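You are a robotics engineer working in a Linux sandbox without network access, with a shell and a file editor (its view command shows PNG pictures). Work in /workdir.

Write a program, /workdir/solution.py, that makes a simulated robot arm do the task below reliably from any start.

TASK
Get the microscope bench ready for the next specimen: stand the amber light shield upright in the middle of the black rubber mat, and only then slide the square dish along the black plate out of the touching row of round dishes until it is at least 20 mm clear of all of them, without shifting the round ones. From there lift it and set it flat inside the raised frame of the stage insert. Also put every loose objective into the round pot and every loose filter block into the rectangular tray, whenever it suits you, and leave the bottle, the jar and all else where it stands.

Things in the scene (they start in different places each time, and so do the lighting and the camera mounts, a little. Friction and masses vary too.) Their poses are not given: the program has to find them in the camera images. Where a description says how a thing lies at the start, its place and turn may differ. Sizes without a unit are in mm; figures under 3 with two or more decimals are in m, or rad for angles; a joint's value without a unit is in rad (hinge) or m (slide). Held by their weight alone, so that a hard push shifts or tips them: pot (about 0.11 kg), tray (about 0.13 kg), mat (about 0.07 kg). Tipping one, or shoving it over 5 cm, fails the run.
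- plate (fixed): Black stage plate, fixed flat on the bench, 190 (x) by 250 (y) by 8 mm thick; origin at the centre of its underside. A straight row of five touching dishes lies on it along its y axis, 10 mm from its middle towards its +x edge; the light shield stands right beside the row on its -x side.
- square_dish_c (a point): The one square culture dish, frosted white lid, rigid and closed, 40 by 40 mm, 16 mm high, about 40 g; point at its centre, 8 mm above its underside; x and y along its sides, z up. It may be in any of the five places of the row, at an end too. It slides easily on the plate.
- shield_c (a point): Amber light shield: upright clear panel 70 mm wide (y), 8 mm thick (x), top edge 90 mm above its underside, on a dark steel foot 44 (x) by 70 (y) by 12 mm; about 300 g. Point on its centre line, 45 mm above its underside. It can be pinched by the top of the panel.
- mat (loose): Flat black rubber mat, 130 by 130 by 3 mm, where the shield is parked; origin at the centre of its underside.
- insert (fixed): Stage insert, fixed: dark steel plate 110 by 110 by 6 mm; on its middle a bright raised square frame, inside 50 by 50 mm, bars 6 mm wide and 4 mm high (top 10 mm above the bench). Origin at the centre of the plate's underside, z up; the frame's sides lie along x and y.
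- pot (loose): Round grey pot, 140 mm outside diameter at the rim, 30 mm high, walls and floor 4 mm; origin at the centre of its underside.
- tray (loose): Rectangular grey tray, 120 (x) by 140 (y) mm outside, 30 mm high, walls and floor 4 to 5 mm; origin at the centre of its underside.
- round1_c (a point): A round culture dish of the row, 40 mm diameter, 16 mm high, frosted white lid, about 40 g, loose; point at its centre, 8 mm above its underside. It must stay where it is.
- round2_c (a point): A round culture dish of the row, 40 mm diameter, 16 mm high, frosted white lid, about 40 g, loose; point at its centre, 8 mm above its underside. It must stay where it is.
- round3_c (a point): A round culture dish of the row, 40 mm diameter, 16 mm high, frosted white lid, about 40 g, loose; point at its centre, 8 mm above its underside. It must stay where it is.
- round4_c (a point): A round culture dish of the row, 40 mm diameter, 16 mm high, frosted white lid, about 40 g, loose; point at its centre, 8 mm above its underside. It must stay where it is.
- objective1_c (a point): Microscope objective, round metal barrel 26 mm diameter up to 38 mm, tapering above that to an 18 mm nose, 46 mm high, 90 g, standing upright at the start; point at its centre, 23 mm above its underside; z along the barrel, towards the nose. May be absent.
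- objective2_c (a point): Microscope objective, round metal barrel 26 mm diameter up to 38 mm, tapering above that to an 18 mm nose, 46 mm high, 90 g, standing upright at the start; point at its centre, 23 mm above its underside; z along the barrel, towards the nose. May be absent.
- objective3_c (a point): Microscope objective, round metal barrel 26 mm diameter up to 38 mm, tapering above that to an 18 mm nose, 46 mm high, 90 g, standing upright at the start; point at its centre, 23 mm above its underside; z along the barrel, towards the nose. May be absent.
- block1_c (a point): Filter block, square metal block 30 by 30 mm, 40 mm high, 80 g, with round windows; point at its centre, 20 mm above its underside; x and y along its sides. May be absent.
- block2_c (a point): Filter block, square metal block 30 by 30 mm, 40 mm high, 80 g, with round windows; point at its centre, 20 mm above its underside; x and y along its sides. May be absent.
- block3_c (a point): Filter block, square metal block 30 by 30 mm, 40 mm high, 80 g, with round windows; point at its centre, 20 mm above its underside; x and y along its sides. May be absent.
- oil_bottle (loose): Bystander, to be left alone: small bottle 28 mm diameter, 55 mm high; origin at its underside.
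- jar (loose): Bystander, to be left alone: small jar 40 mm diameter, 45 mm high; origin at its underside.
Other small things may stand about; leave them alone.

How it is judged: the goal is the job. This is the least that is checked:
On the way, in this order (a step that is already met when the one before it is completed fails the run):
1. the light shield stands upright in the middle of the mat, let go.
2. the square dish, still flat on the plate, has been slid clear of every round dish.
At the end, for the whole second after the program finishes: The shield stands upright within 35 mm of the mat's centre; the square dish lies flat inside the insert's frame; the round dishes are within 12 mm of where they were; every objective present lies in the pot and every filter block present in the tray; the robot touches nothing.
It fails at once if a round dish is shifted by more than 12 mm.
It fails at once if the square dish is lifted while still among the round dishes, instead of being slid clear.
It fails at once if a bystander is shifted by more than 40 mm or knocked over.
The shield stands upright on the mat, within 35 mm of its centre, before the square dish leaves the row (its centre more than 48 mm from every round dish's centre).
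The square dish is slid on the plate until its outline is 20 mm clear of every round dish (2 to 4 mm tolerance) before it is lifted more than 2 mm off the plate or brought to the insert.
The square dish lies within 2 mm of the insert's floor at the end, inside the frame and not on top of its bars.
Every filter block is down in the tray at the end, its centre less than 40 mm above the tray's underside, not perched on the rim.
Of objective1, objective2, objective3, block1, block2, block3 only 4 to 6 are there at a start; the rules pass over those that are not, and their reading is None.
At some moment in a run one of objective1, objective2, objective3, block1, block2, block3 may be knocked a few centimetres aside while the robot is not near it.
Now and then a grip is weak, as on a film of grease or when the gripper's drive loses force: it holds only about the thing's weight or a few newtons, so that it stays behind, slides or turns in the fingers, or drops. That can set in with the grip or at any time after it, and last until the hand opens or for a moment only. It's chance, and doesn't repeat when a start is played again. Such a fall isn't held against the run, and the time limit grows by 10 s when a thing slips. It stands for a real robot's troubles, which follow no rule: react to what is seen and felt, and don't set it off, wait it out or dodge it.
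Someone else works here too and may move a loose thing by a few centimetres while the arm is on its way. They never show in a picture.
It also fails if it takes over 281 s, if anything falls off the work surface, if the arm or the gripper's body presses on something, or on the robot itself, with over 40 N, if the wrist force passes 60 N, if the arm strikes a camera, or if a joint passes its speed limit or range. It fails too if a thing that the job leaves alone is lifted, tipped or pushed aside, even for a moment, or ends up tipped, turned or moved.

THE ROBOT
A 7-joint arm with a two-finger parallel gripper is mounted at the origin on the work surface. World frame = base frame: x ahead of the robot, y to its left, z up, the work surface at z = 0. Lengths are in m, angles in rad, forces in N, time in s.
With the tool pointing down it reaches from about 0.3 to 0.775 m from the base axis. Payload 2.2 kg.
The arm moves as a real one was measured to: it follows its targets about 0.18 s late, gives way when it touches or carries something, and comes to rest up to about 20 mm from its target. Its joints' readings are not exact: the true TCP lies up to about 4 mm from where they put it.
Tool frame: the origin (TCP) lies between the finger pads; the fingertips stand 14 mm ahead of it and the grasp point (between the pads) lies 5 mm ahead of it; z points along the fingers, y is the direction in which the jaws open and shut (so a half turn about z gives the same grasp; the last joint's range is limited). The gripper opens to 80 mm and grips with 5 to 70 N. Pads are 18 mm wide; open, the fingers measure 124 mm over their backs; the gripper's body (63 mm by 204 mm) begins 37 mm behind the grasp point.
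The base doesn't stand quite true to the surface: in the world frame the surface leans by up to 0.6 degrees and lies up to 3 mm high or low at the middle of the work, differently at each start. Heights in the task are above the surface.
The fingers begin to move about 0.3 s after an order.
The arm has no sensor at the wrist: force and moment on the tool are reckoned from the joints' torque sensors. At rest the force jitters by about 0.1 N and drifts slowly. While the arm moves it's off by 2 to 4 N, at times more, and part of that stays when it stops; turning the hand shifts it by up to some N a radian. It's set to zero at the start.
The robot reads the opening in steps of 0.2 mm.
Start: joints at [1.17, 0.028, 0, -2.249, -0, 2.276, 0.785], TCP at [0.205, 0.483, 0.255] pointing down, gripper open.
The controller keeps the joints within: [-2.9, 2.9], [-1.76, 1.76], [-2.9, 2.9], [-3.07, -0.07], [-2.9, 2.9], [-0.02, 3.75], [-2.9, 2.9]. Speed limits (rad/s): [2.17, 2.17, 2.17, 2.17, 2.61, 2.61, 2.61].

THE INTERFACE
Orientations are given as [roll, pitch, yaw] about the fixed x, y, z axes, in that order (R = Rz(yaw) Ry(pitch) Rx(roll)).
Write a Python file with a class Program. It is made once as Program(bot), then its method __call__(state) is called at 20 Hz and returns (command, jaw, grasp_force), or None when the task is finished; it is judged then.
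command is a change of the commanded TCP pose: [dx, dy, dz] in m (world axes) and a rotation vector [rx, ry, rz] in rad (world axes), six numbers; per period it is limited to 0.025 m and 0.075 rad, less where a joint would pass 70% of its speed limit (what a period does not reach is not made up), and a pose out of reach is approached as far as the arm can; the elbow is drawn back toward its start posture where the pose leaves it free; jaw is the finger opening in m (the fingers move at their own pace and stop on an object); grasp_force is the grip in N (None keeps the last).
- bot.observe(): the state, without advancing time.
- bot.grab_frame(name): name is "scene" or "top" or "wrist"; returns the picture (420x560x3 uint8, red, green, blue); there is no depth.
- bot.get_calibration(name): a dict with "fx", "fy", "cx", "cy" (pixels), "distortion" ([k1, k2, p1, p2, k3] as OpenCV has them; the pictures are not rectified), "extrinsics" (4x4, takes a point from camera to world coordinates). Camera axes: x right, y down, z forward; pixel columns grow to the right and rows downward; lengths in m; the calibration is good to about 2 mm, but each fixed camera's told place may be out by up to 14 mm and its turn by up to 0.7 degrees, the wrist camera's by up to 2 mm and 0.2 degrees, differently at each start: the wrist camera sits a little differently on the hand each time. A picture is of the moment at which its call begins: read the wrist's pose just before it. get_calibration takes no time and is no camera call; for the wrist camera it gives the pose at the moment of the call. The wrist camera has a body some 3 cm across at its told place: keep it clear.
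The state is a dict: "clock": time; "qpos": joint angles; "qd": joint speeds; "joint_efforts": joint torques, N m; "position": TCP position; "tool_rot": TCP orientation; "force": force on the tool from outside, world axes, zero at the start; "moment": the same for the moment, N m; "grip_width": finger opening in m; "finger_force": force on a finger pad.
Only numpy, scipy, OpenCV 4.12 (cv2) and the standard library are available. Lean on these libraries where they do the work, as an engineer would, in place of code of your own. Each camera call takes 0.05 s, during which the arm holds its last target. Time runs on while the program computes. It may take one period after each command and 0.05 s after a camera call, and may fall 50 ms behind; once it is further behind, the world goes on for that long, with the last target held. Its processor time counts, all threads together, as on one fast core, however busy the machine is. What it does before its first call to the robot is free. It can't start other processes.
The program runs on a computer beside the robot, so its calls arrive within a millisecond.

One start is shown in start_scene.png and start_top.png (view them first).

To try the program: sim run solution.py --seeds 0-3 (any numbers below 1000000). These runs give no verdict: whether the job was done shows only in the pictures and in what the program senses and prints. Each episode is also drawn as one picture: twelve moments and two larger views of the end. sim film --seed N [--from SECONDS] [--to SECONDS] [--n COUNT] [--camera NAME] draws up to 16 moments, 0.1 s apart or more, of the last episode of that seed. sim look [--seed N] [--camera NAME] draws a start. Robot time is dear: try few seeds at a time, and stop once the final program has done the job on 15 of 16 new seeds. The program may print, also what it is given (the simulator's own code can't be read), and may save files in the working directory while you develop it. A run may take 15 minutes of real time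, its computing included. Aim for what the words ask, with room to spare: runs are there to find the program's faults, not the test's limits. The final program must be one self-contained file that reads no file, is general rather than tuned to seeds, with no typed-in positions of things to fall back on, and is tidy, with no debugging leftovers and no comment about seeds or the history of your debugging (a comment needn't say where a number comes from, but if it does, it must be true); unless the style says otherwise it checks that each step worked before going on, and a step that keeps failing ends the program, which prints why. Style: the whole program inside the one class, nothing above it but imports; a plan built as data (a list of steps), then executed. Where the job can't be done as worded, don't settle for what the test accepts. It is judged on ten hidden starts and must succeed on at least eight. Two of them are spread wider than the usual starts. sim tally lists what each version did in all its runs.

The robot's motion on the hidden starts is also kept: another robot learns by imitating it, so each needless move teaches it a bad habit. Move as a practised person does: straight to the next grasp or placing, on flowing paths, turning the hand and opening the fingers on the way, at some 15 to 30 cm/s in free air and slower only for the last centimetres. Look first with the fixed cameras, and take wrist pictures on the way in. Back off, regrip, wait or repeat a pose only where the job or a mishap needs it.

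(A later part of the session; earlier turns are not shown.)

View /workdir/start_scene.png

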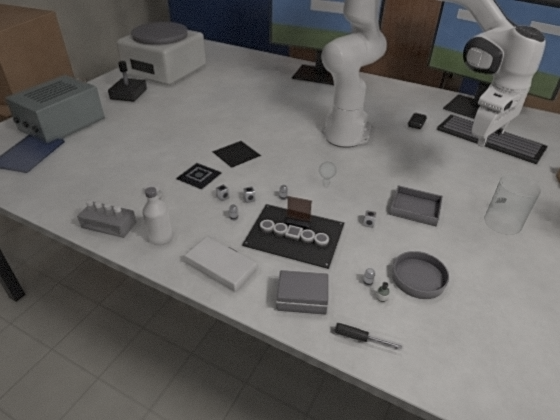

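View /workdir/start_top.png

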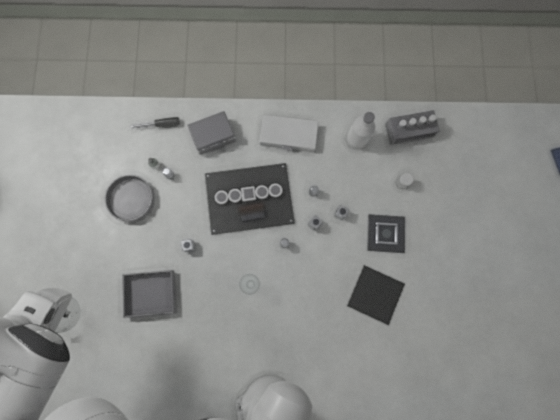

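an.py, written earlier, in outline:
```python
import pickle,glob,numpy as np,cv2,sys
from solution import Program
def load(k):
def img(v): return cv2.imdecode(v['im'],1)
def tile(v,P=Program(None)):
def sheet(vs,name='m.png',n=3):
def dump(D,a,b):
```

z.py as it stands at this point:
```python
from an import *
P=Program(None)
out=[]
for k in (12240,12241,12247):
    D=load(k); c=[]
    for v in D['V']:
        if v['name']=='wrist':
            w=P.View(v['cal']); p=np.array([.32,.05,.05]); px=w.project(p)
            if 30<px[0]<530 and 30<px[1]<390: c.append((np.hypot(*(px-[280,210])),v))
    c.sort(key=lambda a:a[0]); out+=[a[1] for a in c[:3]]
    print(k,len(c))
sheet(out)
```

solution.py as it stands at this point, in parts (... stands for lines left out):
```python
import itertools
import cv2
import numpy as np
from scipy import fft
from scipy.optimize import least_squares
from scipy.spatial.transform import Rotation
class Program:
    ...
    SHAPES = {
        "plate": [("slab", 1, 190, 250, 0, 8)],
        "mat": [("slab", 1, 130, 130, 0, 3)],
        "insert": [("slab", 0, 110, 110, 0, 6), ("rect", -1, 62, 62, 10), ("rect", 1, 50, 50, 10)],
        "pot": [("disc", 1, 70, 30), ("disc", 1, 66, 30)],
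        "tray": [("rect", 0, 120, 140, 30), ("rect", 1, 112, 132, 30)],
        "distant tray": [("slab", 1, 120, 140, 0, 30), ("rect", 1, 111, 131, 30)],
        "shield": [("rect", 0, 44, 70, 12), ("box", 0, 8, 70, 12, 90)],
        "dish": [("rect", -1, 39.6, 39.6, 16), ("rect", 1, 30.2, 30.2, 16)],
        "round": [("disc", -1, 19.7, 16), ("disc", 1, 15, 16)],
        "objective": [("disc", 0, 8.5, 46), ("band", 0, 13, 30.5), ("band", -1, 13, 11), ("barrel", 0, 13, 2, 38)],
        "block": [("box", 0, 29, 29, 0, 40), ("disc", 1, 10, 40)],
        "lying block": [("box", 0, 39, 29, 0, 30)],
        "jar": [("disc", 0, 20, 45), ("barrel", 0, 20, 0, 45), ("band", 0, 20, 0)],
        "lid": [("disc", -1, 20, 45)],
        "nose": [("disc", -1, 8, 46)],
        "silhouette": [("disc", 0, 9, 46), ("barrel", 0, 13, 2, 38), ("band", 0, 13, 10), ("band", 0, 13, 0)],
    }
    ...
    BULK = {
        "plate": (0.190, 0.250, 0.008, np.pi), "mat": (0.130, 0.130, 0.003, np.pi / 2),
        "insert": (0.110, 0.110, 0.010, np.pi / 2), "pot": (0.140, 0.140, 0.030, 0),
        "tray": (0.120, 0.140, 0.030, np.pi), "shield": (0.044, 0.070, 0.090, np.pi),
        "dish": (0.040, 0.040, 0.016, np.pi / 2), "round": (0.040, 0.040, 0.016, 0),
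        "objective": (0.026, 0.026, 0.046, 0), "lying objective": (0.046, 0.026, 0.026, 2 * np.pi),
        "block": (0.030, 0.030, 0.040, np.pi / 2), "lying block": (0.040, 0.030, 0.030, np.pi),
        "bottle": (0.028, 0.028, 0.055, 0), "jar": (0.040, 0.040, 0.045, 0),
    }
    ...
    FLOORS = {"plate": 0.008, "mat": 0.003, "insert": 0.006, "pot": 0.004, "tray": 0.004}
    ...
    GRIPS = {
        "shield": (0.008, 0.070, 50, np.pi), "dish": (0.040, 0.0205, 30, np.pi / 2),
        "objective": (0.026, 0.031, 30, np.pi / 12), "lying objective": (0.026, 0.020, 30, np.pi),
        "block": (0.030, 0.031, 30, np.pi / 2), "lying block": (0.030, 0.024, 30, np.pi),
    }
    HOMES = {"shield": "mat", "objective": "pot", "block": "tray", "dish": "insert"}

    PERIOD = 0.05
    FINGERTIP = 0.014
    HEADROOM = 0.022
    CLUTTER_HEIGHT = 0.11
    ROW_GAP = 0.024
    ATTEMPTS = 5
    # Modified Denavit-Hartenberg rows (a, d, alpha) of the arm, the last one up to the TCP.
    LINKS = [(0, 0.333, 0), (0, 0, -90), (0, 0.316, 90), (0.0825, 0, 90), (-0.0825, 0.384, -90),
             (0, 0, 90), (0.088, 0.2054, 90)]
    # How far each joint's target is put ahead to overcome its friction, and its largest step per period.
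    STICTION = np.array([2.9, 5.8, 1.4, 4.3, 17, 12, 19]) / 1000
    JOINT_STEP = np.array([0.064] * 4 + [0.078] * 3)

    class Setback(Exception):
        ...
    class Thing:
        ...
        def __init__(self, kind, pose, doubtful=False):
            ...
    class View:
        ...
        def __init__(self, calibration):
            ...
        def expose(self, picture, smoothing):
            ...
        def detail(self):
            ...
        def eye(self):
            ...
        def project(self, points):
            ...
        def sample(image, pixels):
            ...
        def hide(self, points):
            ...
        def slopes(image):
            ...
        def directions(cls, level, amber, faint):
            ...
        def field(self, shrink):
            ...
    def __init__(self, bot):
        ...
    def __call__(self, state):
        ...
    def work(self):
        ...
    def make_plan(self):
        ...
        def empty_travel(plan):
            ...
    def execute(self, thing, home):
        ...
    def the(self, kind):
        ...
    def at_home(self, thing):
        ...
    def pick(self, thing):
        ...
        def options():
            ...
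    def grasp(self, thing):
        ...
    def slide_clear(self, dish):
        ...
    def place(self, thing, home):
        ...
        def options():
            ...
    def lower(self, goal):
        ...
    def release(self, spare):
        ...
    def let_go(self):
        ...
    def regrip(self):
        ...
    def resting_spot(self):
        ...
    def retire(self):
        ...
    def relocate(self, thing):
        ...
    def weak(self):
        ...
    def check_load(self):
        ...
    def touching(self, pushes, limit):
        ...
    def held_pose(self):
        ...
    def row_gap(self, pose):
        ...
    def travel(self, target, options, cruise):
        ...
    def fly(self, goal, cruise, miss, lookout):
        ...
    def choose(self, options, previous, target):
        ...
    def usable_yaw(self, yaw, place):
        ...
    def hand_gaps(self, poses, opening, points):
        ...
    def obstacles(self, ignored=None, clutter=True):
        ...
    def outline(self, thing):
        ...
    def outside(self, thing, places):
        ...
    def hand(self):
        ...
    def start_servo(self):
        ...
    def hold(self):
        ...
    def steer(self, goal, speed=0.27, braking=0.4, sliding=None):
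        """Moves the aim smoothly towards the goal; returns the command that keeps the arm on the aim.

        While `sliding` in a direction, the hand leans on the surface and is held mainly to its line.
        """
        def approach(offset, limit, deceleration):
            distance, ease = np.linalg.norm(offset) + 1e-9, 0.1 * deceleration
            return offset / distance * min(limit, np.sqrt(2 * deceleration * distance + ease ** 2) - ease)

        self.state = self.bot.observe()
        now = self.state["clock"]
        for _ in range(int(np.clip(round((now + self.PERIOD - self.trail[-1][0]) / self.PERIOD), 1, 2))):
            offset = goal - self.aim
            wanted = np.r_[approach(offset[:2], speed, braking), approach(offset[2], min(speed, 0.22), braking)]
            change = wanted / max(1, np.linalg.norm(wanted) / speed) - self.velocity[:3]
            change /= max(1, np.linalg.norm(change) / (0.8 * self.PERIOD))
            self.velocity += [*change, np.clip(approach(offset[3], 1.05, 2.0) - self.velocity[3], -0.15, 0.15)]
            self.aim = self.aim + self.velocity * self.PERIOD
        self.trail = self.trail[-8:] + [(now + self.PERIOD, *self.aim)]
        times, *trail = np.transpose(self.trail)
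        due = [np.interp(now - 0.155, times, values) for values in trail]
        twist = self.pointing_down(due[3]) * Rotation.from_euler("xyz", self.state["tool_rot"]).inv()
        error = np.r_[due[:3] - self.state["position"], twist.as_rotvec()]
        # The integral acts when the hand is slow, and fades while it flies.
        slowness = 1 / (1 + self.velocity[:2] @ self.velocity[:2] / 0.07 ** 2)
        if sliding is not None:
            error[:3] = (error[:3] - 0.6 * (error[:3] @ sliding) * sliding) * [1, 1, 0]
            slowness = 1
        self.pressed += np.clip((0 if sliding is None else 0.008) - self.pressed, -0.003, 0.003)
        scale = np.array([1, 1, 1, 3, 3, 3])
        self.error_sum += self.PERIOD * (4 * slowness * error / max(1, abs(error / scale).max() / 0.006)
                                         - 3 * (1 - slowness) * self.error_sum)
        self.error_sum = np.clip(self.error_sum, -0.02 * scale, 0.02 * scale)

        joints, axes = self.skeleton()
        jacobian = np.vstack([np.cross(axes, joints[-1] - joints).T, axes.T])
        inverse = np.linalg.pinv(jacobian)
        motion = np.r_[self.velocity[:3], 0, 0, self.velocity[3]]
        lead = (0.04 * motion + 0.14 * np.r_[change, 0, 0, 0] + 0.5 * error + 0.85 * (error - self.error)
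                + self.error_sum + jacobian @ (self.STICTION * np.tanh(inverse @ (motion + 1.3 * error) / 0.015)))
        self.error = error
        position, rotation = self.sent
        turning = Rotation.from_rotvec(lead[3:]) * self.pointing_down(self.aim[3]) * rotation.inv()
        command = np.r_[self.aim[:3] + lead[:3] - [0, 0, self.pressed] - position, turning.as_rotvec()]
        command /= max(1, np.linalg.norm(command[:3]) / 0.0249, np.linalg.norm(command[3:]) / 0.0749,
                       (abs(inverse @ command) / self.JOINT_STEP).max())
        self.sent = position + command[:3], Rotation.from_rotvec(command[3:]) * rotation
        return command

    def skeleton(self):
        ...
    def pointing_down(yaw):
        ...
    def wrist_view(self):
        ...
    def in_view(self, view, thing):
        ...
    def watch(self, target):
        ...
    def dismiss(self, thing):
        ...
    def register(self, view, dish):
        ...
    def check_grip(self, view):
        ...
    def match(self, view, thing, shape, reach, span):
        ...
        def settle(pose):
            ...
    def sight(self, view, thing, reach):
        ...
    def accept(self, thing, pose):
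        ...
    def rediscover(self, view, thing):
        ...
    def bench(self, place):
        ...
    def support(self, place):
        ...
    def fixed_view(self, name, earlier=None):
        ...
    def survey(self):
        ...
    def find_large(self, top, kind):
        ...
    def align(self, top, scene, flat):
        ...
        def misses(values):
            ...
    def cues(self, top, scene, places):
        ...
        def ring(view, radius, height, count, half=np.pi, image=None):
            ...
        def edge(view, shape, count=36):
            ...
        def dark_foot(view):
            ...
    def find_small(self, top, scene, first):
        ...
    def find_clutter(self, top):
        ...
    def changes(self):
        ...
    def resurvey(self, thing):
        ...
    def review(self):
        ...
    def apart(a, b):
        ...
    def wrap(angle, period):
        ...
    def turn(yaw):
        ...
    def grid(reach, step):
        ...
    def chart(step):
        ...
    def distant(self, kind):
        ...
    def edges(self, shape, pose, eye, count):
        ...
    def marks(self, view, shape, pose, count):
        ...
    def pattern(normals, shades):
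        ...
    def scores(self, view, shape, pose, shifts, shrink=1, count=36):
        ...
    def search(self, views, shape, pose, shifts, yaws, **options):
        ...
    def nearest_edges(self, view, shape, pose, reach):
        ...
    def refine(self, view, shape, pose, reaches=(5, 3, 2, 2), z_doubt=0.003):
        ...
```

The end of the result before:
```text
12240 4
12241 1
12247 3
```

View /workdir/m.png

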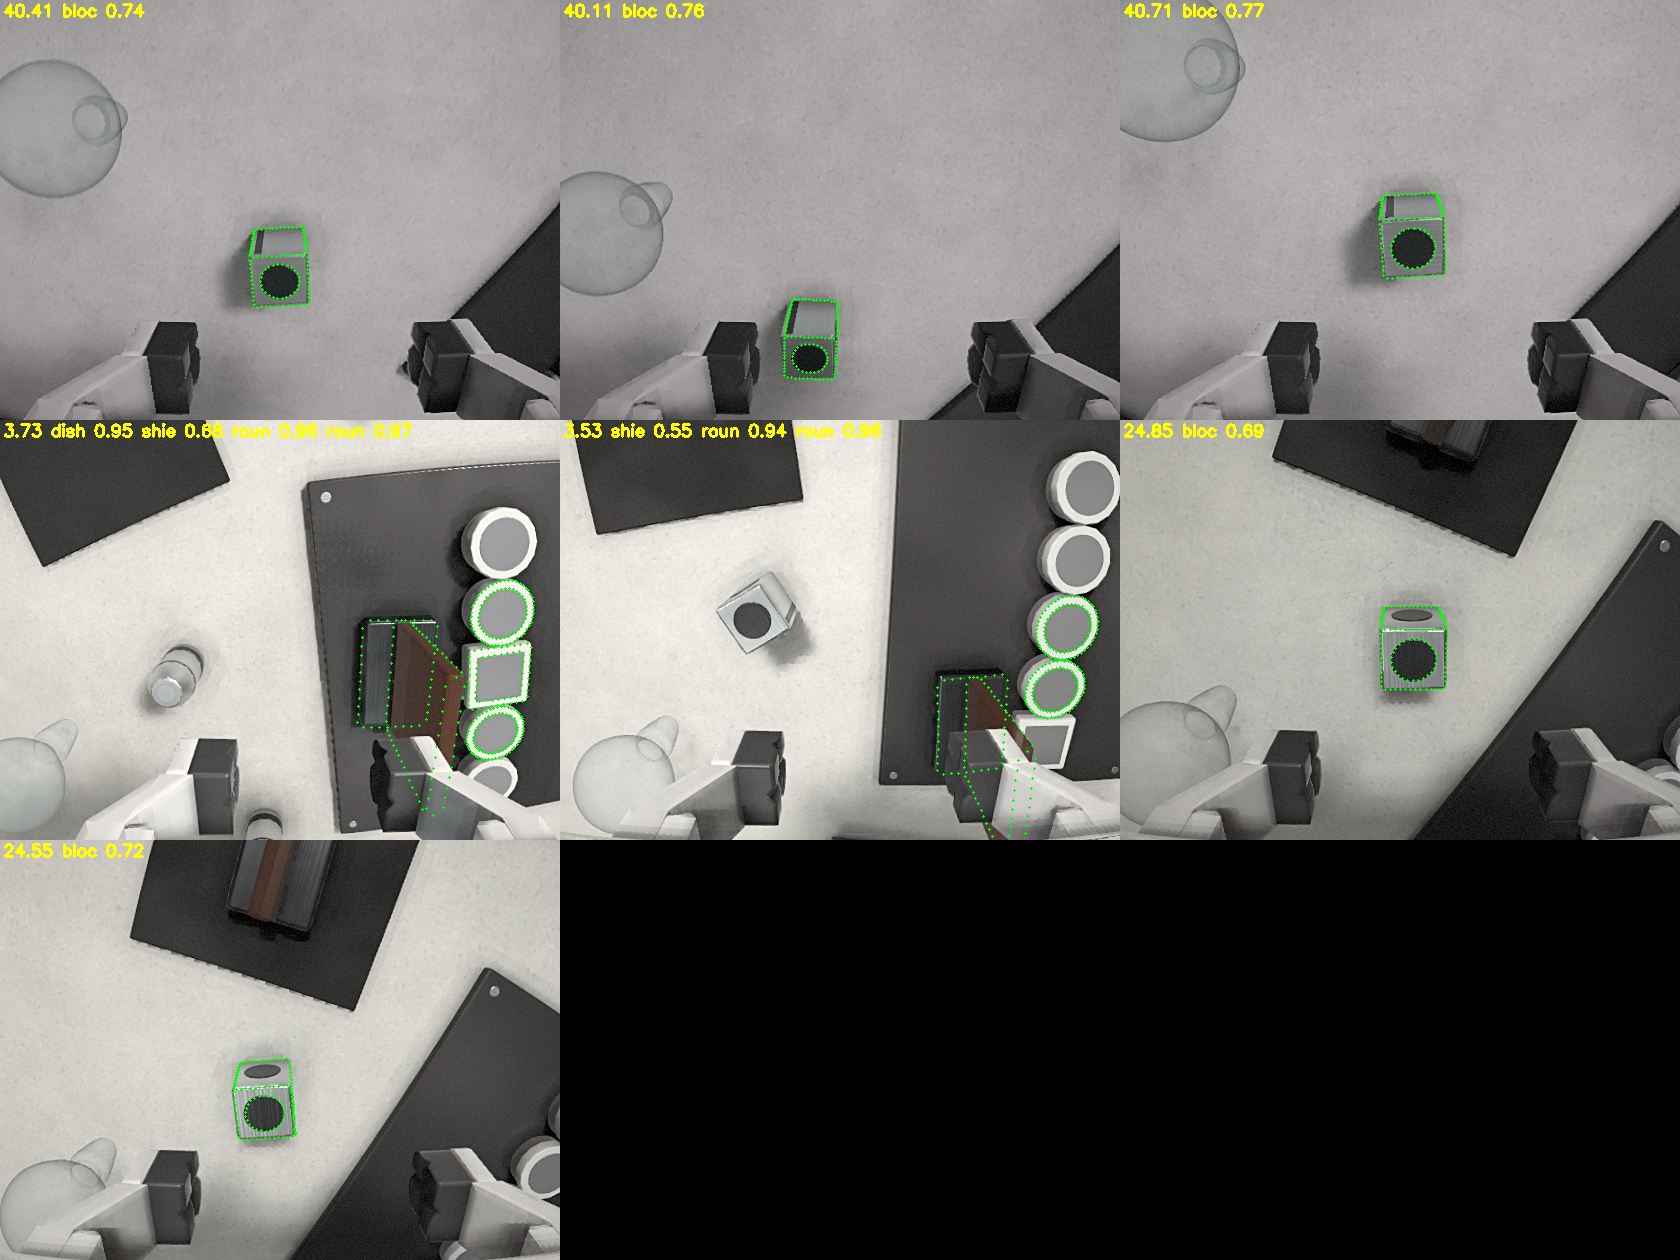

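```bash
cd /workdir && cat > z.py <<'E'
from an import *
from scipy.optimize import least_squares
P=Program(None)
D=load(12240)
W=lambda t:[v for v in D['V'] if v['name']=='wrist' and abs(v['st']['clock']-t)<.02][0]
T=[v for v in D['V'] if v['name']=='top'][0];S=[v for v in D['V'] if v['name']=='scene'][0]
obs=[(W(40.41),(52,128),69),(W(40.11),(38,233),63),(W(40.71),(44,68),75),(T,(249.6,281),10),(S,(326,169),8.6)]
def f(p): return np.concatenate([ (P.View(v['cal']).project(p)-c)*np.linalg.norm(P.View(v['cal']).eye-p)/P.View(v['cal']).focal[0]*(1 if v['name']=='wrist' else .3) for v,c,r in obs])
r=least_squares(f,[.3,.05,.06]);print(r.x*1e3,r.fun*1e3)
for v,c,rr in obs:
    w=P.View(v['cal']);print(rr*((r.x-w.eye)@w.pose[:3,2])/w.focal[0]*1e3, w.eye)
E
python3 z.py; python3 -c "
from an import *
D=load(12247); fits(D,0,11,['shield','dish']); fits(D,45,50); dump(D,5.5,10.5)" | awk 'NR<45 || NR%3==0'
```

```text
[322.6  60.9  65.5] [ 0.5  0.2  2.5  0.3 -1.8 -1.7  0.4  2.6 -4.3 -2.6]
26.768656452153195 [0.4 0.1 0.2]
26.838667625731148 [0.4 0.2 0.2]
24.879757070392408 [0.4 0.1 0.2]
28.028180799475734 [0.3 0.  1.2]
27.39460094233054 [1.4 0.4 0.9]
3.53 z165 shield 0.55 [525.3  50.2   8.   -1.5] view 0.43 0.075 None
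3.84 z162 dish 0.92 [572.6  32.5   8.   -7.8] view 0.93 0.035 None
3.84 z162 shield 0.66 [524.   51.9   8.   -4.4] view 0.69 0.075 None
4.14 z164 shield 0.63 [524.5  51.8   7.9  -4.2] view 1.00 0.075 None
4.44 z157 shield 0.68 [524.4  52.6   7.8  -4.2] view 1.00 0.075 None
4.74 z146 shield 0.70 [524.6  52.1   5.   -4.6] view 1.00 0.075 None
10.20 z106 shield 0.73 [367.9 262.4   1.3   3.2] view 0.77 0.02 None
45.63 z54 block 0.67 [ 467.3 -131.4    1.3   72.2] view 0.96 0.02 None
46.28 z140 dish 0.90 [576.3  33.3   5.1  -7.8] view 0.65 0.075 None
46.58 z139 dish 0.99 [575.3  34.4   5.1  -7.8] view 1.00 0.075 None
46.58 z139 round 0.98 [580.9  74.1   5.1  -6.3] view 1.00 0.009 None
46.88 z101 dish 0.95 [574.7  35.5   5.   -7.8] view 1.00 0.075 None
47.18 z71 dish 0.89 [574.3  36.5   5.1  -7.9] view 1.00 0.075 None
5.54 pick [524.8  51.3  78.3] aim [524.6  52.1  75.7  85.4] e [-0.2  0.8  0.7  1.3 -2.   1.8] F [ 1.8 -2.6  0.7] w 36.1 ff 0.0 jaw 0.0 cpu 1
5.59 pick [524.7  51.8  77.3] aim [524.6  52.1  75.4  85.4] e [-0.1  0.3  0.5  0.2 -2.   1.4] F [ 2.  -3.1  0.5] w 36.1 ff 0.0 jaw 0.0 cpu 0
5.64 pick [524.6  52.3  76.6] aim [524.6  52.1  75.2  85.4] e [ 0.  -0.1  0.3 -0.8 -2.2  1.1] F [ 1.8 -3.3  0.6] w 36.1 ff 0.0 jaw 0.0 cpu 0
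5.69 pick [524.4  52.7  76.1] aim [524.6  52.1  75.1  85.4] e [ 0.1 -0.6  0.  -1.7 -2.4  0.7] F [ 2.1 -3.4  0.4] w 36.1 ff 0.0 jaw 0.0 cpu 0
5.74 pick [524.4  53.   75.9] aim [524.6  52.1  75.1  85.4] e [ 0.2 -0.9 -0.2 -2.4 -2.6  0.5] F [ 2.2 -3.6  0.6] w 36.1 ff 0.0 jaw 0.0 cpu 1
5.79 pick [524.3  53.2  75.8] aim [524.6  52.1  75.   85.4] e [ 0.3 -1.1 -0.4 -3.  -2.7  0.3] F [ 2.1 -3.8  0.6] w 33.8 ff 0.0 jaw 0.0 cpu 0
5.84 pick [524.3  53.3  75.8] aim [524.6  52.1  75.   85.4] e [ 0.2 -1.2 -0.5 -3.6 -2.6  0.4] F [ 2.1 -4.   0.7] w 29.7 ff 0.0 jaw 0.0 cpu 0
5.89 pick [524.4  53.4  75.8] aim [524.6  52.1  75.   85.4] e [ 0.2 -1.3 -0.6 -4.1 -2.4  0.6] F [ 2.  -3.9  0.6] w 25.2 ff 0.0 jaw 0.0 cpu 0
5.94 pick [524.5  53.4  75.7] aim [524.6  52.1  75.   85.4] e [ 0.1 -1.3 -0.7 -4.6 -2.   0.8] F [ 2.  -3.7  0.6] w 20.2 ff 0.0 jaw 0.0 cpu 0
5.99 pick [524.6  53.3  75.7] aim [524.6  52.1  75.   85.4] e [ 0.  -1.1 -0.7 -4.7 -1.7  0.2] F [ 2.1 -3.5  0.8] w 15.4 ff 0.0 jaw 0.0 cpu 2
6.04 pick [524.6  53.   75.7] aim [524.6  52.1  75.7  85.4] e [ 0.  -1.1 -0.7 -4.7 -1.7  0.2] F [ 2.2 -3.2  0.5] w 10.4 ff 0.0 jaw 0.0 cpu 0
6.09 plac [524.7  52.8  75.6] aim [524.6  52.1  77.7  85.4] e [-0.1 -0.7  0.1 -3.4 -1.5 -3.3] F [ 0.1 -2.6  4.9] w 7.7 ff 50.0 jaw 0.0 cpu 4
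6.19 plac [524.8  52.7  75.6] aim [524.6  52.1  87.7  85.4] e [-0.3 -0.5  0.1 -2.5 -1.2 -7. ] F [ 1.3 -2.9  1. ] w 7.7 ff 50.0 jaw 0.0 cpu 23
6.24 plac [525.   52.5  75.7] aim [524.6  52.1  95.6  85.4] e [-0.4 -0.4 -0.  -0.9 -0.9 -9.6] F [ 2.1 -3.  -1.7] w 7.7 ff 50.0 jaw 0.0 cpu 3
6.29 plac [525.1  52.5  75.9] aim [524.6  52.1 102.6  85.4] e [ -0.5  -0.4   1.6   0.6  -0.7 -11.1] F [ 2.  -3.1 -3.1] w 7.7 ff 50.0 jaw 0.0 cpu 2
6.34 plac [525.   52.6  76.9] aim [523.3  53.7 109.5  85.8] e [ -0.4  -0.5   5.3   2.4  -2.  -11.5] F [ 1.8 -2.9 -4.2] w 7.7 ff 50.0 jaw 0.0 cpu 2
6.39 plac [524.9  52.9  79.6] aim [520.9  56.8 116.   86.5] e [ -0.3  -0.8   7.6   3.7  -4.2 -10.9] F [ 1.5 -2.2 -5. ] w 7.7 ff 50.0 jaw 0.0 cpu 2
6.49 plac [525.5  54.5  89.6] aim [512.5  67.6 127.4  88.9] e [ -0.9  -2.4  12.2   3.8  -6.1 -13.4] F [ 2.4 -1.8 -5.1] w 7.7 ff 50.0 jaw 0.0 cpu 20
6.54 plac [525.8  56.4  97. ] aim [506.6  75.1 131.8  90. ] e [ -2.3  -2.9  11.8   3.5  -6.  -14. ] F [ 1.9 -2.1 -3.9] w 7.7 ff 50.0 jaw 0.0 cpu 3
6.59 plac [526.   59.1 104.8] aim [499.8  83.8 134.9  90.8] e [ -4.8  -2.6  10.6   1.9  -4.4 -10.9] F [ 2.1 -3.6 -3.9] w 7.7 ff 50.0 jaw 0.0 cpu 1
6.64 plac [524.6  62.9 112.5] aim [492.2  93.5 136.4  91.5] e [-7.5 -1.2  8.7  2.3 -3.6 -7.8] F [ 3.1 -4.9 -4. ] w 7.7 ff 50.0 jaw 0.0 cpu 2
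6.69 plac [521.1  68.7 119.6] aim [484.  103.9 136.2  92. ] e [-8.2 -1.7  7.3  1.4 -2.3 -4.2] F [ 2.9 -5.4 -2.2] w 7.7 ff 50.0 jaw 0.0 cpu 1
6.79 plac [508.6  86.4 129.4] aim [467.4 125.1 135.5  92.3] e [-8.1 -3.5  5.2  0.3  3.  -0.6] F [ 3.2 -4.7 -1.6] w 7.7 ff 50.0 jaw 0.0 cpu 50
6.84 plac [499.6  97.3 131.3] aim [459.  135.7 135.4  92.3] e [-6.7 -4.8  5.   0.2  0.9 -1.3] F [ 0.9 -2.8 -2.7] w 7.7 ff 50.0 jaw 0.0 cpu 2
6.89 plac [490.7 107.8 131.7] aim [450.7 146.3 135.4  92.4] e [-5.9 -5.   4.6  0.1 -1.8 -2.5] F [-0.1 -2.5 -2.3] w 7.7 ff 50.0 jaw 0.0 cpu 2
6.94 plac [481.6 118.  131.3] aim [442.3 157.  135.4  92.4] e [-5.1 -4.6  4.6  0.9 -5.9 -5.5] F [ 0.8 -2.  -3.6] w 7.7 ff 50.0 jaw 0.0 cpu 2
6.99 plac [472.6 128.6 130.7] aim [434.  167.6 135.4  92.4] e [-4.4 -4.6  4.8  2.2 -8.2 -5.9] F [ 0.1 -2.1 -4.2] w 7.7 ff 50.0 jaw 0.0 cpu 2
7.09 plac [455.  151.1 129.8] aim [418.  188.2 135.6  93.2] e [-3.5 -5.8  5.5  3.8 -6.8 -5.3] F [ 0.1 -4.  -2.9] w 7.7 ff 50.0 jaw 0.0 cpu 48
7.14 plac [446.2 162.5 129.6] aim [410.9 197.4 135.7  93.5] e [-3.  -6.6  5.8  3.4 -5.7 -5.6] F [ 0.3 -2.7 -3.6] w 7.7 ff 50.0 jaw 0.0 cpu 2
7.19 plac [438.  172.6 129.5] aim [404.3 206.  135.7  93.7] e [-3.2 -6.1  5.8  2.7 -5.4 -8.3] F [-0.  -3.1 -3.1] w 7.7 ff 50.0 jaw 0.0 cpu 2
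7.24 plac [430.2 181.9 129.6] aim [398.2 213.9 135.8  93.8] e [-3.4 -5.   5.8  1.9 -6.5 -8. ] F [-0.2 -3.8 -2.9] w 7.7 ff 50.0 jaw 0.0 cpu 2
7.29 plac [422.4 190.9 129.9] aim [392.6 221.  135.8  93.9] e [-3.6 -3.8  5.7  1.6 -7.9 -6.4] F [-0.7 -4.  -4.1] w 7.7 ff 50.0 jaw 0.0 cpu 2
7.55 plac [390.1 229.5 131.8] aim [379.1 244.7 134.6  92.5] e [  0.   -4.    4.1   1.8  -6.2 -13.8] F [-0.2 -1.  -2.9] w 7.7 ff 50.0 jaw 0.0 cpu 2
7.75 plac [379.4 242.5 130.3] aim [371.1 258.1 131.9  93. ] e [-0.   1.7  4.5  2.6 -7.5 -3.2] F [-0.4 -3.2 -2.9] w 7.7 ff 50.0 jaw 0.0 cpu 2
7.90 plac [372.3 253.2 129.6] aim [368.6 262.3 125.   93.1] e [ 0.5  2.1  3.7  1.7 -6.4 -3.2] F [-0.8 -3.1 -2.9] w 7.7 ff 50.0 jaw 0.0 cpu 2
8.10 plac [366.8 263.1 126. ] aim [367.4 263.4 110.9  93.6] e [ 1.8 -1.  -0.7 -0.3 -0.7 -4.6] F [-0.4 -1.2 -1.9] w 7.7 ff 50.0 jaw 0.0 cpu 2
8.25 plac [366.9 263.7 117.8] aim [367.3 263.5  98.9  93.6] e [ 0.6 -0.3 -0.9 -1.9  2.9 -1.4] F [-0.9 -0.9 -0.6] w 7.7 ff 50.0 jaw 0.0 cpu 1
8.40 plac [365.8 263.  103.4] aim [367.3 263.5  90.2  93.6] e [ 1.6  0.5 -0.8 -1.4 -0.8 -0. ] F [ 0.8 -1.4 -1.7] w 7.7 ff 50.0 jaw 0.0 cpu 0
8.55 plac [365.3 262.   92.2] aim [367.3 263.5  83.6  93.6] e [ 2.1  1.5  0.9 -1.1 -0.8 -0.8] F [ 0.9 -0.7 -1.3] w 7.7 ff 50.0 jaw 0.0 cpu 1
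8.70 plac [365.6 261.5  85.2] aim [367.3 263.5  79.   93.6] e [ 1.8  2.1  0.6 -1.3 -0.8  0.3] F [ 0.8 -1.5 -0.8] w 7.7 ff 50.0 jaw 0.0 cpu 1
8.85 plac [366.5 262.6  81.3] aim [367.3 263.5  76.3  93.6] e [ 0.8  0.9 -0.8 -1.3 -0.9 -0.1] F [-0.3 -2.1 -0.4] w 7.7 ff 50.0 jaw 0.0 cpu 0
9.00 plac [366.9 263.6  78. ] aim [367.3 263.5  75.1  93.6] e [ 0.4 -0.1 -0.8 -1.3 -0.6 -0.4] F [-0.2 -2.2 -1. ] w 7.7 ff 50.0 jaw 0.0 cpu 1
9.15 plac [366.5 263.   74.9] aim [367.3 263.5  74.7  93.6] e [ 0.8  0.5  0.5  0.7 -3.3  0.1] F [ 0.4 -0.9 -0.3] w 7.7 ff 50.0 jaw 0.0 cpu 1
9.30 plac [366.7 262.6  74.1] aim [367.3 263.5  74.7  93.6] e [ 0.6  0.9  0.7  1.8 -4.   0.9] F [ 0.4 -1.1  0. ] w 7.7 ff 50.0 jaw 0.0 cpu 0
9.45 rele [367.6 263.4  74.7] aim [367.3 263.5  74.7  93.6] e [ 0.3  0.7  0.4  1.5 -3.3  0.8] F [ 0.2 -1.6 -0.5] w 7.7 ff 50.0 jaw 22 cpu 0
9.60 rele [367.5 263.7  74.8] aim [367.3 263.5  74.8  93.6] e [ 0.3  0.7  0.4  1.5 -3.3  0.8] F [ 0.1 -1.9 -0.6] w 7.7 ff 50.0 jaw 22 cpu 0
9.75 rele [367.7 263.8  74.9] aim [367.4 263.5  76.8  93.6] e [-0.4 -0.3 -0.1  1.1 -0.7 -0.9] F [ 0.1 -2.   2.2] w 10.0 ff 0.0 jaw 22 cpu 0
9.90 rele [369.2 264.8  76.1] aim [367.6 263.8  94.8  93.6] e [-1.8 -1.3 -1.3 -1.1  2.8 -0.9] F [-0.2 -1.7  0.9] w 20.7 ff 0.0 jaw 22 cpu 0
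10.05 rele [369.7 264.7  84.3] aim [367.7 263.8 121.3  93.6] e [-2.1 -1.   2.   2.2  0.7 -0.8] F [ 0.9 -1.8 -1.7] w 22.0 ff 0.0 jaw 22 cpu 0
10.25 pick [372.2 265.2 114.9] aim [373.3 265.1 147.7  92.3] e [-4.5 -1.4  5.6  4.9  2.8  2.6] F [ 0.3 -1.6 -2.3] w 22.0 ff 0.0 jaw 54 cpu 75
10.40 pick [374.7 265.9 140.6] aim [394.4 270.1 158.3  87.2] e [-4.4 -1.5  0.5 -1.   6.9 11.6] F [-0.6 -2.5 -1. ] w 22.0 ff 0.0 jaw 54 cpu 2
```

```bash
cd /workdir && cat arm.py; cat tune2.py | head -60; cat > z.py <<'E'
from an import *
P=Program(None)
for k in (0,1,2,12240,12241,12242,12247):
    D=load(k); L=[l for l in D['L'] if l[4]=='slide']
    if not L: continue
    pl=[p for s,p in D['things'] if s=='plate'][0]
    d=(np.array([l[0]['position'] for l in L])-L[0][0]['position'])@P.turn(pl[3])*1e3
    print(k,'along',d[::2,0],'\n   lat ',d[::2,1],'\n   fz',np.array([l[0]['force'][2] for l in L[::2]]), '\n  yaw',np.degrees(np.array([l[0]['tool_rot'][2] for l in L[::2]])-pl[3]))
E
python3 z.py
```

```text
import numpy as np,pickle
from scipy.spatial.transform import Rotation as R
A=[0,0,0,.0825,-.0825,0,.088];D=[.333,0,.316,0,.384,0,0];AL=np.array([0,-1,1,1,-1,1,1])*np.pi/2
MS=[4.97,.647,3.229,3.588,1.226,1.667,.736+.9]
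CM=np.array([[.0039,.002,-.048],[-.003,-.029,.0035],[.0275,.039,-.0665],[-.053,.104,.027],[-.012,.041,-.038],[.06,-.014,-.0105],[.005,0,.11]])
IN=[.009,.015,.025,.025,.025,.004,.008]
Q0=np.array([1.17,.028,0,-2.249,0,2.276,.785])
def fk(q,tcp=.2054,mass=False):
    T=np.eye(4);Ts=[]
    for i in range(7):
        c,s,ca,sa=np.cos(q[i]),np.sin(q[i]),np.cos(AL[i]),np.sin(AL[i])
        T=T@np.array([[c,-s,0,A[i]],[s*ca,c*ca,-sa,-sa*D[i]],[s*sa,c*sa,ca,ca*D[i]],[0,0,0,1]]);Ts.append(T)
    Ts=np.array(Ts);Z=Ts[:,:3,2];O=Ts[:,:3,3]
    p=T[:3,3]+T[:3,2]*tcp;h=.70710678;Rm=T[:3,:3]@np.array([[h,h,0],[-h,h,0],[0,0,1]])
    J=np.vstack([np.cross(Z,p-O).T,Z.T])
    if not mass:return p,Rm,J
    M=np.zeros((7,7))
    for i in range(7):
        c=O[i]+Ts[i,:3,:3]@CM[i];Jv=np.cross(Z,c-O).T;Jv[:,i+1:]=0;Jw=Z.T.copy();Jw[:,i+1:]=0
        M+=MS[i]*Jv.T@Jv+IN[i]*Jw.T@Jw
    return p,Rm,J,M
def ik(qt,p,Rm,k):
    for it in range(2):
        pp,RR,J=fk(qt);Jp=np.linalg.pinv(J)
        qt=qt+Jp@np.r_[p-pp,R.from_matrix(Rm@RR.T).as_rotvec()]
        if it==0: qt=qt+k*(np.eye(7)-Jp@J)@((Q0-qt)*np.array([0,1,1,1,1,1,0]))
    return qt
LIM=np.array([2.17]*4+[2.61]*3)*.7*.05
def target(qt,c,k):
    p,Rm,J=fk(qt);qn=ik(qt,p+c[:3],R.from_rotvec(c[3:]).as_matrix()@Rm,k)
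    return qt+(qn-qt)/max(1,np.max(abs(qn-qt)/LIM))
def unpack(x):
    return dict(kq=np.exp(x[:7]),kd=np.exp(x[7:14]),fr=np.exp(x[14:21]),kx=np.exp(x[[21]*3+[22]*3]),dx=np.exp(x[[23]*3+[24]*3]),arm=np.exp(x[[25]*4+[26]*3]),delay=x[27])
X0=np.r_[np.log([40,30,50,25,35,25,10, 4,6,5,5,3,2,1, .8,.8,.8,.8,.4,.3,.3, 750,15,37,2,.2,.08]),.03]
def advance(P,q,qd,qts,t,M,J,n=10,ext=0):
    K=np.diag(P['kq'])+J.T@(P['kx'][:,None]*J);Dm=np.diag(P['kd'])+J.T@(P['dx'][:,None]*J);M=M+np.diag(P['arm']);h=.05/n
    for i in range(n):
        u=np.clip((t+(i+1)/n-P['delay']/.05),0,len(qts)-1.0001);a=int(u);qt=qts[a]+(u-a)*(qts[a+1]-qts[a])
        v=qd;rhs=M@qd+h*(K@(qt-q)+ext);B=M+h*Dm
        for it in range(2): v=np.linalg.solve(B+np.diag(h*P['fr']/np.sqrt(v*v+4e-6)),rhs)
        qd=v;q=q+h*qd
    return q,qd
import os;os.environ['OMP_NUM_THREADS']=os.environ['OPENBLAS_NUM_THREADS']='1'
from arm import *
import an,sys
from multiprocessing import Pool
x,k=pickle.load(open('fit.pkl','rb'));P0=unpack(x)
ST=np.array([2.6,5.3,1.3,3.9,11.7,8.3,12.9])/1000
SEG=[]
for kk,a,b in((0,10.3,34),(0,60.8,74),(1,50,63),(1,79,88),(2,0,19),(2,60,70)):
    L=[l for l in an.load(kk)['L'] if a<=l[0]['clock']<=b];SEG.append(L)
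def sim(L,G,fs):
    kp,ki,ld,d,gf,lam,eps,kd,lim,la,slow,leak,gw=G
    P=dict(P0);P['fr']=P0['fr']*fs
    q=L[0][0]['qpos'].copy();qd=q*0;qt=q.copy();qts=[qt];cp,cR,_=fk(q);cR=R.from_matrix(cR);I=np.zeros(6);T=0;ep=np.zeros(6);H=[];out=[];V=[];t0=L[0][0]['clock'];pr=L[0][1];pt=t0-.05;pv=np.zeros(4);sc=np.array([1,1,1,3,3,3]);S=ST*gf*np.array([1,1,1,1,gw,gw,gw])
    for st,aim,e,jaw,ph,cpu,sent in L:
        now=st['clock']+(.05 if cpu>.015 else 0)*0
        while t0+T*.05<now-.03:
            p,Rm,J,M=fk(q,mass=True);qts.append(qt);q,qd=advance(P,q,qd,qts,T,M,J,n=3);T+=1;V.append(J[:3]@qd)
        p,Rm,J,M=fk(q,mass=True);v=(aim-pr)/(now-pt);acc=(v-pv)/(now-pt);pr,pt,pv=aim,now,v
        H.append((now+.05,*aim));h=np.array(H[-9:]);m=np.array([np.interp(now-d,h[:,0],h[:,i+1]) for i in range(4)])
        err=np.r_[m[:3]-p,(R.from_euler('xyz',[np.pi,0,m[3]])*R.from_matrix(Rm).inv()).as_rotvec()]
        tw=np.r_[v[:3],0,0,v[3]];busy=1/(1+(np.linalg.norm(v[:2])/slow)**2)
        I=I*(1-min(1,leak*.05)*(1-busy))+busy*ki*.05*np.clip(err,-lim*sc,lim*sc);I=np.clip(I,-.02*sc,.02*sc)
        Jp=np.linalg.pinv(J)
        o=ld*tw+la*np.r_[acc[:3].clip(-.8,.8),0,0,0]+kp*err+kd*(err-ep)/.05+I+J@(S*np.tanh(Jp@(tw+lam*err)/eps));ep=err
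        c=np.r_[aim[:3]+o[:3]-cp,(R.from_rotvec(o[3:])*R.from_euler('xyz',[np.pi,0,aim[3]])*cR.inv()).as_rotvec()]
        c/=max(1,np.linalg.norm(c[:3])/.0249,np.linalg.norm(c[3:])/.0749,np.max(abs(Jp@c)/LIM)/.85)
        cp=cp+c[:3];cR=R.from_rotvec(c[3:])*cR;qt=target(qt,c,k);qts.append(qt)
        q,qd=advance(P,q,qd,qts,T,M,J,n=3);T+=1;V.append(J[:3]@qd)
        if ph=='slide':
            u=np.array([np.cos(aim[3]),np.sin(aim[3])]);w=(err[:2]@u*1e3)**2*6
        elif np.linalg.norm(v[:2])<.03:w=((err*[1e3,1e3,400,150,150,80])**2).sum()
        else:w=.03*((err*[1e3,1e3,1e3,150,150,80])**2).sum()
        out.append(np.r_[err*1e3,e*1e3,w])
    return np.array(out)[10:],(np.diff(V,2,axis=0)**2).sum(1).mean()*1e4
def run(a):
    r=[sim(L,*a) for L in SEG];return np.vstack([o for o,j in r])[:,-1].mean(),np.mean([j for o,j in r])
G0=[.22,3.7,.06,.12,1,3,.008,.05,.004,0,100,0,1]
if __name__=='__main__':
    np.set_printoptions(precision=2,suppress=True,linewidth=200)
    o=np.vstack([sim(L,G0,1)[0] for L in SEG]);print(o.std(0),[round(np.corrcoef(o[:,i],o[:,i+6])[0,1],2) for i in range(6)],run((G0,1)))
    mu=np.log([.25,4,.06,.12,1.1,4,.008,.05,.006,.004,.08,1.5,1]);sd=np.array([.5,.4,.4,.2,.3,.6,.6,.4,.5,.8,.8,.8,.3]);pool=Pool(4);rng=np.random.default_rng(0)
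    for it in range(14):
        X=mu+sd*rng.normal(size=(24,13));r=np.array(pool.map(run,[(np.exp(x),1.1) for x in X]));c=r[:,0]+.6*r[:,1];b=X[np.argsort(c)[:6]]
        sd=.7*sd+.3*np.sqrt(((b-mu)**2).mean(0));mu=b.mean(0);print(r[c.argmin()],np.exp(mu).round(4).tolist())
    for f in(.7,1,1.4):print(run((np.exp(mu),f)),run((G0,f)))
0 along [  0.    0.   -0.1  -1.   -5.7 -14.3 -22.3 -29.4 -37.3 -45.4 -53.  -59.8 -65. ] 
   lat  [ 0.  -0.1  0.2  0.9  2.1  3.2  3.   2.7  2.5  1.9  1.4  1.1  0.8] 
   fz [0.4 0.7 5.9 6.3 6.2 5.4 5.  5.9 5.  3.7 3.4 3.  2.9] 
  yaw [90.2 90.2 90.4 90.2 89.8 90.  90.3 90.2 89.9 90.  90.2 90.1 89.9]
1 along [  0.   -0.   -0.1  -0.6  -4.7 -12.8 -21.  -28.3 -36.2 -44.3 -51.7 -57.8 -62.4] 
   lat  [ 0.  -0.  -0.1 -0.1 -0.6 -1.2 -1.2 -1.1 -1.2 -1.2 -1.1 -0.9 -0.7] 
   fz [-0.1  0.9  5.8  6.   6.5  5.4  6.1  7.4  7.   7.1  6.1  6.4  5.7] 
  yaw [89.6 89.5 89.6 89.6 89.4 89.2 89.1 89.3 89.5 89.6 89.6 89.7 89.8]
2 along [  0.    0.    0.3   0.1  -2.3  -9.3 -17.7 -25.3 -33.1 -41.1 -48.4 -54.3 -58.6 -61.5] 
   lat  [0.  0.1 0.9 1.1 1.5 2.6 4.  4.8 4.8 4.4 3.8 3.1 2.3 1.7] 
   fz [1.5 1.4 8.8 7.6 8.  7.2 5.9 7.2 6.5 6.4 5.9 4.7 3.8 3.8] 
  yaw [90.2 90.1 90.1 90.  90.  90.  90.1 90.1 90.1 90.1 90.1 90.1 90.1 90.1]
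12240 along [  0.    0.1   0.7   0.8   0.3  -3.3 -10.2 -18.1 -25.8 -33.9 -41.9 -49.3 -55.7 -60.9] 
   lat  [0.  0.1 1.  1.1 1.1 1.3 1.3 1.1 0.9 0.9 0.9 1.  0.9 0.6] 
   fz [0.7 0.1 6.7 6.3 6.  6.4 5.7 4.9 7.2 6.5 6.  6.3 6.3 6.3] 
  yaw [90.  90.  90.1 90.1 90.1 90.1 90.2 90.3 90.5 90.6 90.5 90.3 90.3 90.2]
12241 along [  0.    0.1   0.7   0.7   0.3  -2.8  -9.5 -17.5 -25.4 -33.5 -41.5 -49.1 -56.  -61.7 -66.1] 
   lat  [ 0.   0.   0.1  0.3  0.3  0.4  0.3  0.3  0.4  0.6  0.6  0.5  0.2 -0.2 -0.5] 
   fz [-0.3 -0.8  6.6  6.2  6.1  6.4  5.3  4.2  4.7  3.9  3.6  3.2  3.8  3.8  3.4] 
  yaw [89.9 89.9 90.  90.  90.  90.1 90.1 90.2 90.2 90.2 90.3 90.3 90.3 90.2 90.2]
12242 along [  0.    0.1   0.9   1.    0.5  -3.   -9.9 -17.7 -25.5 -33.5 -41.5 -48.9 -55.4 -60.7] 
   lat  [ 0.   0.   0.1  0.2  0.2  0.3  0.3  0.1  0.1  0.  -0.  -0.1 -0.2 -0.4] 
   fz [1.1 0.7 6.8 6.3 6.2 6.2 6.4 5.6 5.8 7.1 5.8 6.4 4.9 5.8] 
  yaw [90.3 90.3 90.1 90.1 90.1 90.1 90.1 90.2 90.2 90.3 90.3 90.3 90.3 90.3]
12247 along [  0.    0.1   0.5   0.6   0.1  -3.1  -9.9 -18.  -26.1 -34.2 -42.  -49.2 -55.3 -60.1] 
   lat  [ 0.   0.1  0.6  0.9  1.   1.1  1.5  2.   2.3  2.   1.3  0.7  0.3 -0.2] 
   fz [2.2 1.9 9.7 8.8 8.7 8.9 8.1 7.2 6.1 6.4 7.1 7.2 6.7 6. ] 
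  yaw [90.1 90.  89.8 89.8 89.6 89.5 89.7 89.9 89.9 89.9 90.1 90.1 90.1 90. ]
```

```bash
cd /workdir && cp solution.py v6.py && python3 - <<'E'
s=open('solution.py').read()
s=s.replace("error[:3] = (error[:3] - 0.6 * (error[:3] @ sliding) * sliding) * [1, 1, 0]","error[:3] = (self.G * error[:3] - (self.G - self.GA) * (error[:3] @ sliding) * sliding) * [1, 1, 0]")
s=s.replace("(0 if sliding is None else 0.008)","(0 if sliding is None else self.PRESS)")
s=s.replace("    ATTEMPTS = 5\n","    ATTEMPTS = 5\n    G, GA, PRESS = 1, 0.4, 0.008\n")
s+='''
_B=Program
class Program(_B):
    def work(s):
        np.set_printoptions(precision=1,suppress=True,linewidth=200)
        s.survey(); yield np.zeros(6); s.start_servo()
        yield from s.execute(s.the('shield'),s.the('mat'))
        d=s.the('dish'); yield from s.pick(d)
        F=s.turn(s.the('plate').pose[3]); away=-F[:,0]
        side=np.sign((d.pose-s.the('plate').pose)[:3]@F[:,1]); spot=s.hand+[*(side*.012*F[:,1]),0]
        yield from s.slide_clear(d)
        V=[(.06,.008,1,.4),(.03,.008,1,.4),(.03,.004,1,.4),(.03,.004,1.6,.4),(.06,.004,1.6,.4),(.03,.002,1.6,1),(.03,.004,2.2,.4),(.06,.002,1.6,1)]
        for rep in range(3):
          for v,pr,g,ga in V:
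            try:
              for w in (s.hand+[0,0,.04,0],spot+[0,0,.04,0]):
                while np.linalg.norm((s.aim-w)[:3])>.002: s.check_load(); yield s.steer(w)
              yield from s.lower(spot); yield from s.release(.014)
              w=spot+[0,0,.05,0]
              while np.linalg.norm((s.aim-w)[:3])>.002: yield s.steer(w)
              s.goal=spot.copy(); s.goal[2]=d.pose[2]+.0205; yield from s.grasp(d)
              s.G,s.GA,s.PRESS=g,ga,pr; s.aim[:2]=s.hand[:2]; h=s.hand; end=s.aim+[*(.07*away[:2]),0,0]; T=[]; t0=s.state['clock']
              while s.apart(s.hand,h)<.06 and s.state['clock']<t0+5:
                yield s.steer(end,v if s.apart(s.aim,h)<.03 else .08,.2,sliding=away); T.append((s.hand-h)[:3]@F*1000)
              T=np.array(T); m=(T[:,0]<-1)&(T[:,0]>-26); i=m.argmax()
              print((v,pr,g,ga),'pre %.1f'%T[i,1],'lat %.1f %.1f'%(T[m,1].min(),T[m,1].max()),'z %.1f %.1f'%(T[:,2].min(),T[:,2].max()),'t %.1f'%(s.state['clock']-t0))
              d.pose=s.held_pose()
            except s.Setback as e:
              print(e); return
'''
open('sl.py','w').write(s)
E
sim run sl.py --seeds 2,5
```

```text
seed 2: ran (160.35 s, 1.65 s of it while the program computed)
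  peaks (forces smoothed over 0.04 s; joint_speed as a share of its limit): {'wrist_N': 8.37, 'joint_speed': 0.43}; upsets: ['mat was moved 19 mm at 7.7 s', 'block3 knocked at 55.0 s']
  printed:
    (0.06, 0.008, 1, 0.4) pre 0.9 lat 0.9 1.3 z -0.4 0.0 t 1.2
    (0.03, 0.008, 1, 0.4) pre 0.7 lat -0.9 1.1 z -7.7 0.0 t 1.6
    (0.03, 0.004, 1, 0.4) pre 0.1 lat -0.3 0.3 z -0.3 0.0 t 1.7
    (0.03, 0.004, 1.6, 0.4) pre 0.1 lat -0.4 0.2 z -0.4 0.0 t 1.7
    (0.06, 0.004, 1.6, 0.4) pre 0.2 lat 0.2 0.6 z -0.3 0.0 t 1.2
    (0.03, 0.002, 1.6, 1) pre 0.2 lat -0.6 0.5 z -0.3 0.0 t 1.7
    (0.03, 0.004, 2.2, 0.4) pre 0.3 lat -0.1 0.4 z -0.4 0.0 t 1.7
    (0.06, 0.002, 1.6, 1) pre -0.0 lat -0.0 0.7 z -2.4 0.0 t 1.1
    (0.06, 0.008, 1, 0.4) pre 0.8 lat 0.8 1.6 z -0.4 -0.0 t 1.2
    (0.03, 0.008, 1, 0.4) pre 0.1 lat -0.1 0.5 z -0.4 0.0 t 1.7
    (0.03, 0.004, 1, 0.4) pre -0.0 lat -0.3 0.1 z -0.4 0.0 t 1.7
    (0.03, 0.004, 1.6, 0.4) pre -0.1 lat -0.3 0.0 z -0.4 0.0 t 1.7
    (0.06, 0.004, 1.6, 0.4) pre 0.2 lat 0.2 0.6 z -0.4 0.0 t 1.2
    (0.03, 0.002, 1.6, 1) pre 0.1 lat -0.5 0.3 z -0.3 0.0 t 1.6
    (0.03, 0.004, 2.2, 0.4) pre -0.0 lat -0.4 0.2 z -0.3 0.0 t 1.7
    (0.06, 0.002, 1.6, 1) pre 0.1 lat 0.1 0.6 z -0.3 0.0 t 1.2
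    (0.06, 0.008, 1, 0.4) pre 0.2 lat 0.2 1.0 z -0.4 0.0 t 1.2
    (0.03, 0.008, 1, 0.4) pre 0.1 lat -0.3 0.2 z -0.4 0.0 t 1.7
    (0.03, 0.004, 1, 0.4) pre 0.0 lat -0.3 0.2 z -0.4 0.0 t 1.7
    (0.03, 0.004, 1.6, 0.4) pre -0.1 lat -0.3 0.1 z -0.4 0.0 t 1.7
    (0.06, 0.004, 1.6, 0.4) pre 0.2 lat 0.2 0.6 z -0.4 -0.0 t 1.2
    (0.03, 0.002, 1.6, 1) pre 0.1 lat -0.5 0.3 z -0.3 0.0 t 1.7
    (0.03, 0.004, 2.2, 0.4) pre 0.0 lat -0.4 0.2 z -0.4 -0.0 t 1.7
    (0.06, 0.002, 1.6, 1) pre 0.1 lat 0.1 0.7 z -0.3 -0.0 t 1.2
seed 5: ran (162.15 s, 1.7 s of it while the program computed)
  peaks (forces smoothed over 0.04 s; joint_speed as a share of its limit): {'wrist_N': 19.27, 'joint_speed': 0.36}; upsets: ['block3 knocked at 57.9 s']
  printed:
    (0.06, 0.008, 1, 0.4) pre 1.1 lat 1.1 1.9 z -0.2 0.0 t 1.2
    (0.03, 0.008, 1, 0.4) pre 0.7 lat -0.7 0.7 z -0.3 0.0 t 1.7
    (0.03, 0.004, 1, 0.4) pre 0.7 lat -0.1 0.7 z -0.2 0.1 t 1.7
    (0.03, 0.004, 1.6, 0.4) pre 0.5 lat -0.7 0.5 z -0.2 0.1 t 1.7
    (0.06, 0.004, 1.6, 0.4) pre -0.1 lat -0.4 -0.1 z -0.2 0.0 t 1.2
    (0.03, 0.002, 1.6, 1) pre 0.7 lat -0.8 0.7 z -0.2 0.5 t 1.6
    (0.03, 0.004, 2.2, 0.4) pre -0.3 lat -0.7 0.2 z -0.2 0.1 t 1.7
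    (0.06, 0.002, 1.6, 1) pre 0.1 lat 0.1 0.3 z -0.1 0.0 t 1.1
    (0.06, 0.008, 1, 0.4) pre 0.3 lat 0.3 0.4 z -0.3 0.0 t 1.2
    (0.03, 0.008, 1, 0.4) pre -0.2 lat -0.7 -0.2 z -0.3 0.1 t 1.7
    (0.03, 0.004, 1, 0.4) pre -0.2 lat -0.7 -0.2 z -0.2 0.1 t 1.7
    (0.03, 0.004, 1.6, 0.4) pre -0.2 lat -0.6 -0.0 z -0.2 0.1 t 1.7
    (0.06, 0.004, 1.6, 0.4) pre 0.0 lat -0.1 0.1 z -0.2 0.0 t 1.2
    (0.03, 0.002, 1.6, 1) pre -0.2 lat -0.5 -0.1 z -0.2 0.5 t 1.7
    (0.03, 0.004, 2.2, 0.4) pre -0.2 lat -0.4 0.2 z -0.2 0.1 t 1.7
    (0.06, 0.002, 1.6, 1) pre 0.0 lat -0.1 0.2 z -0.2 0.0 t 1.1
    (0.06, 0.008, 1, 0.4) pre 0.1 lat 0.1 0.2 z -0.3 0.0 t 1.2
    (0.03, 0.008, 1, 0.4) pre -0.0 lat -0.4 -0.0 z -0.3 0.0 t 1.7
    (0.03, 0.004, 1, 0.4) pre -0.2 lat -0.5 -0.2 z -0.2 0.0 t 1.7
    (0.03, 0.004, 1.6, 0.4) pre -0.2 lat -0.4 -0.1 z -0.2 0.0 t 1.7
    (0.06, 0.004, 1.6, 0.4) pre 0.1 lat 0.1 0.2 z -0.2 0.0 t 1.2
    (0.03, 0.002, 1.6, 1) pre 0.7 lat -0.5 0.7 z -0.2 0.5 t 1.7
    (0.03, 0.004, 2.2, 0.4) pre 0.5 lat -0.7 0.5 z -0.3 0.1 t 1.7
    (0.06, 0.002, 1.6, 1) pre 0.1 lat 0.1 0.4 z -0.2 0.0 t 1.2
seed 2 drawn, picture: /workdir/pics/film_53_2.png
seed 5 drawn, picture: /workdir/pics/film_53_5.png
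2 run
```

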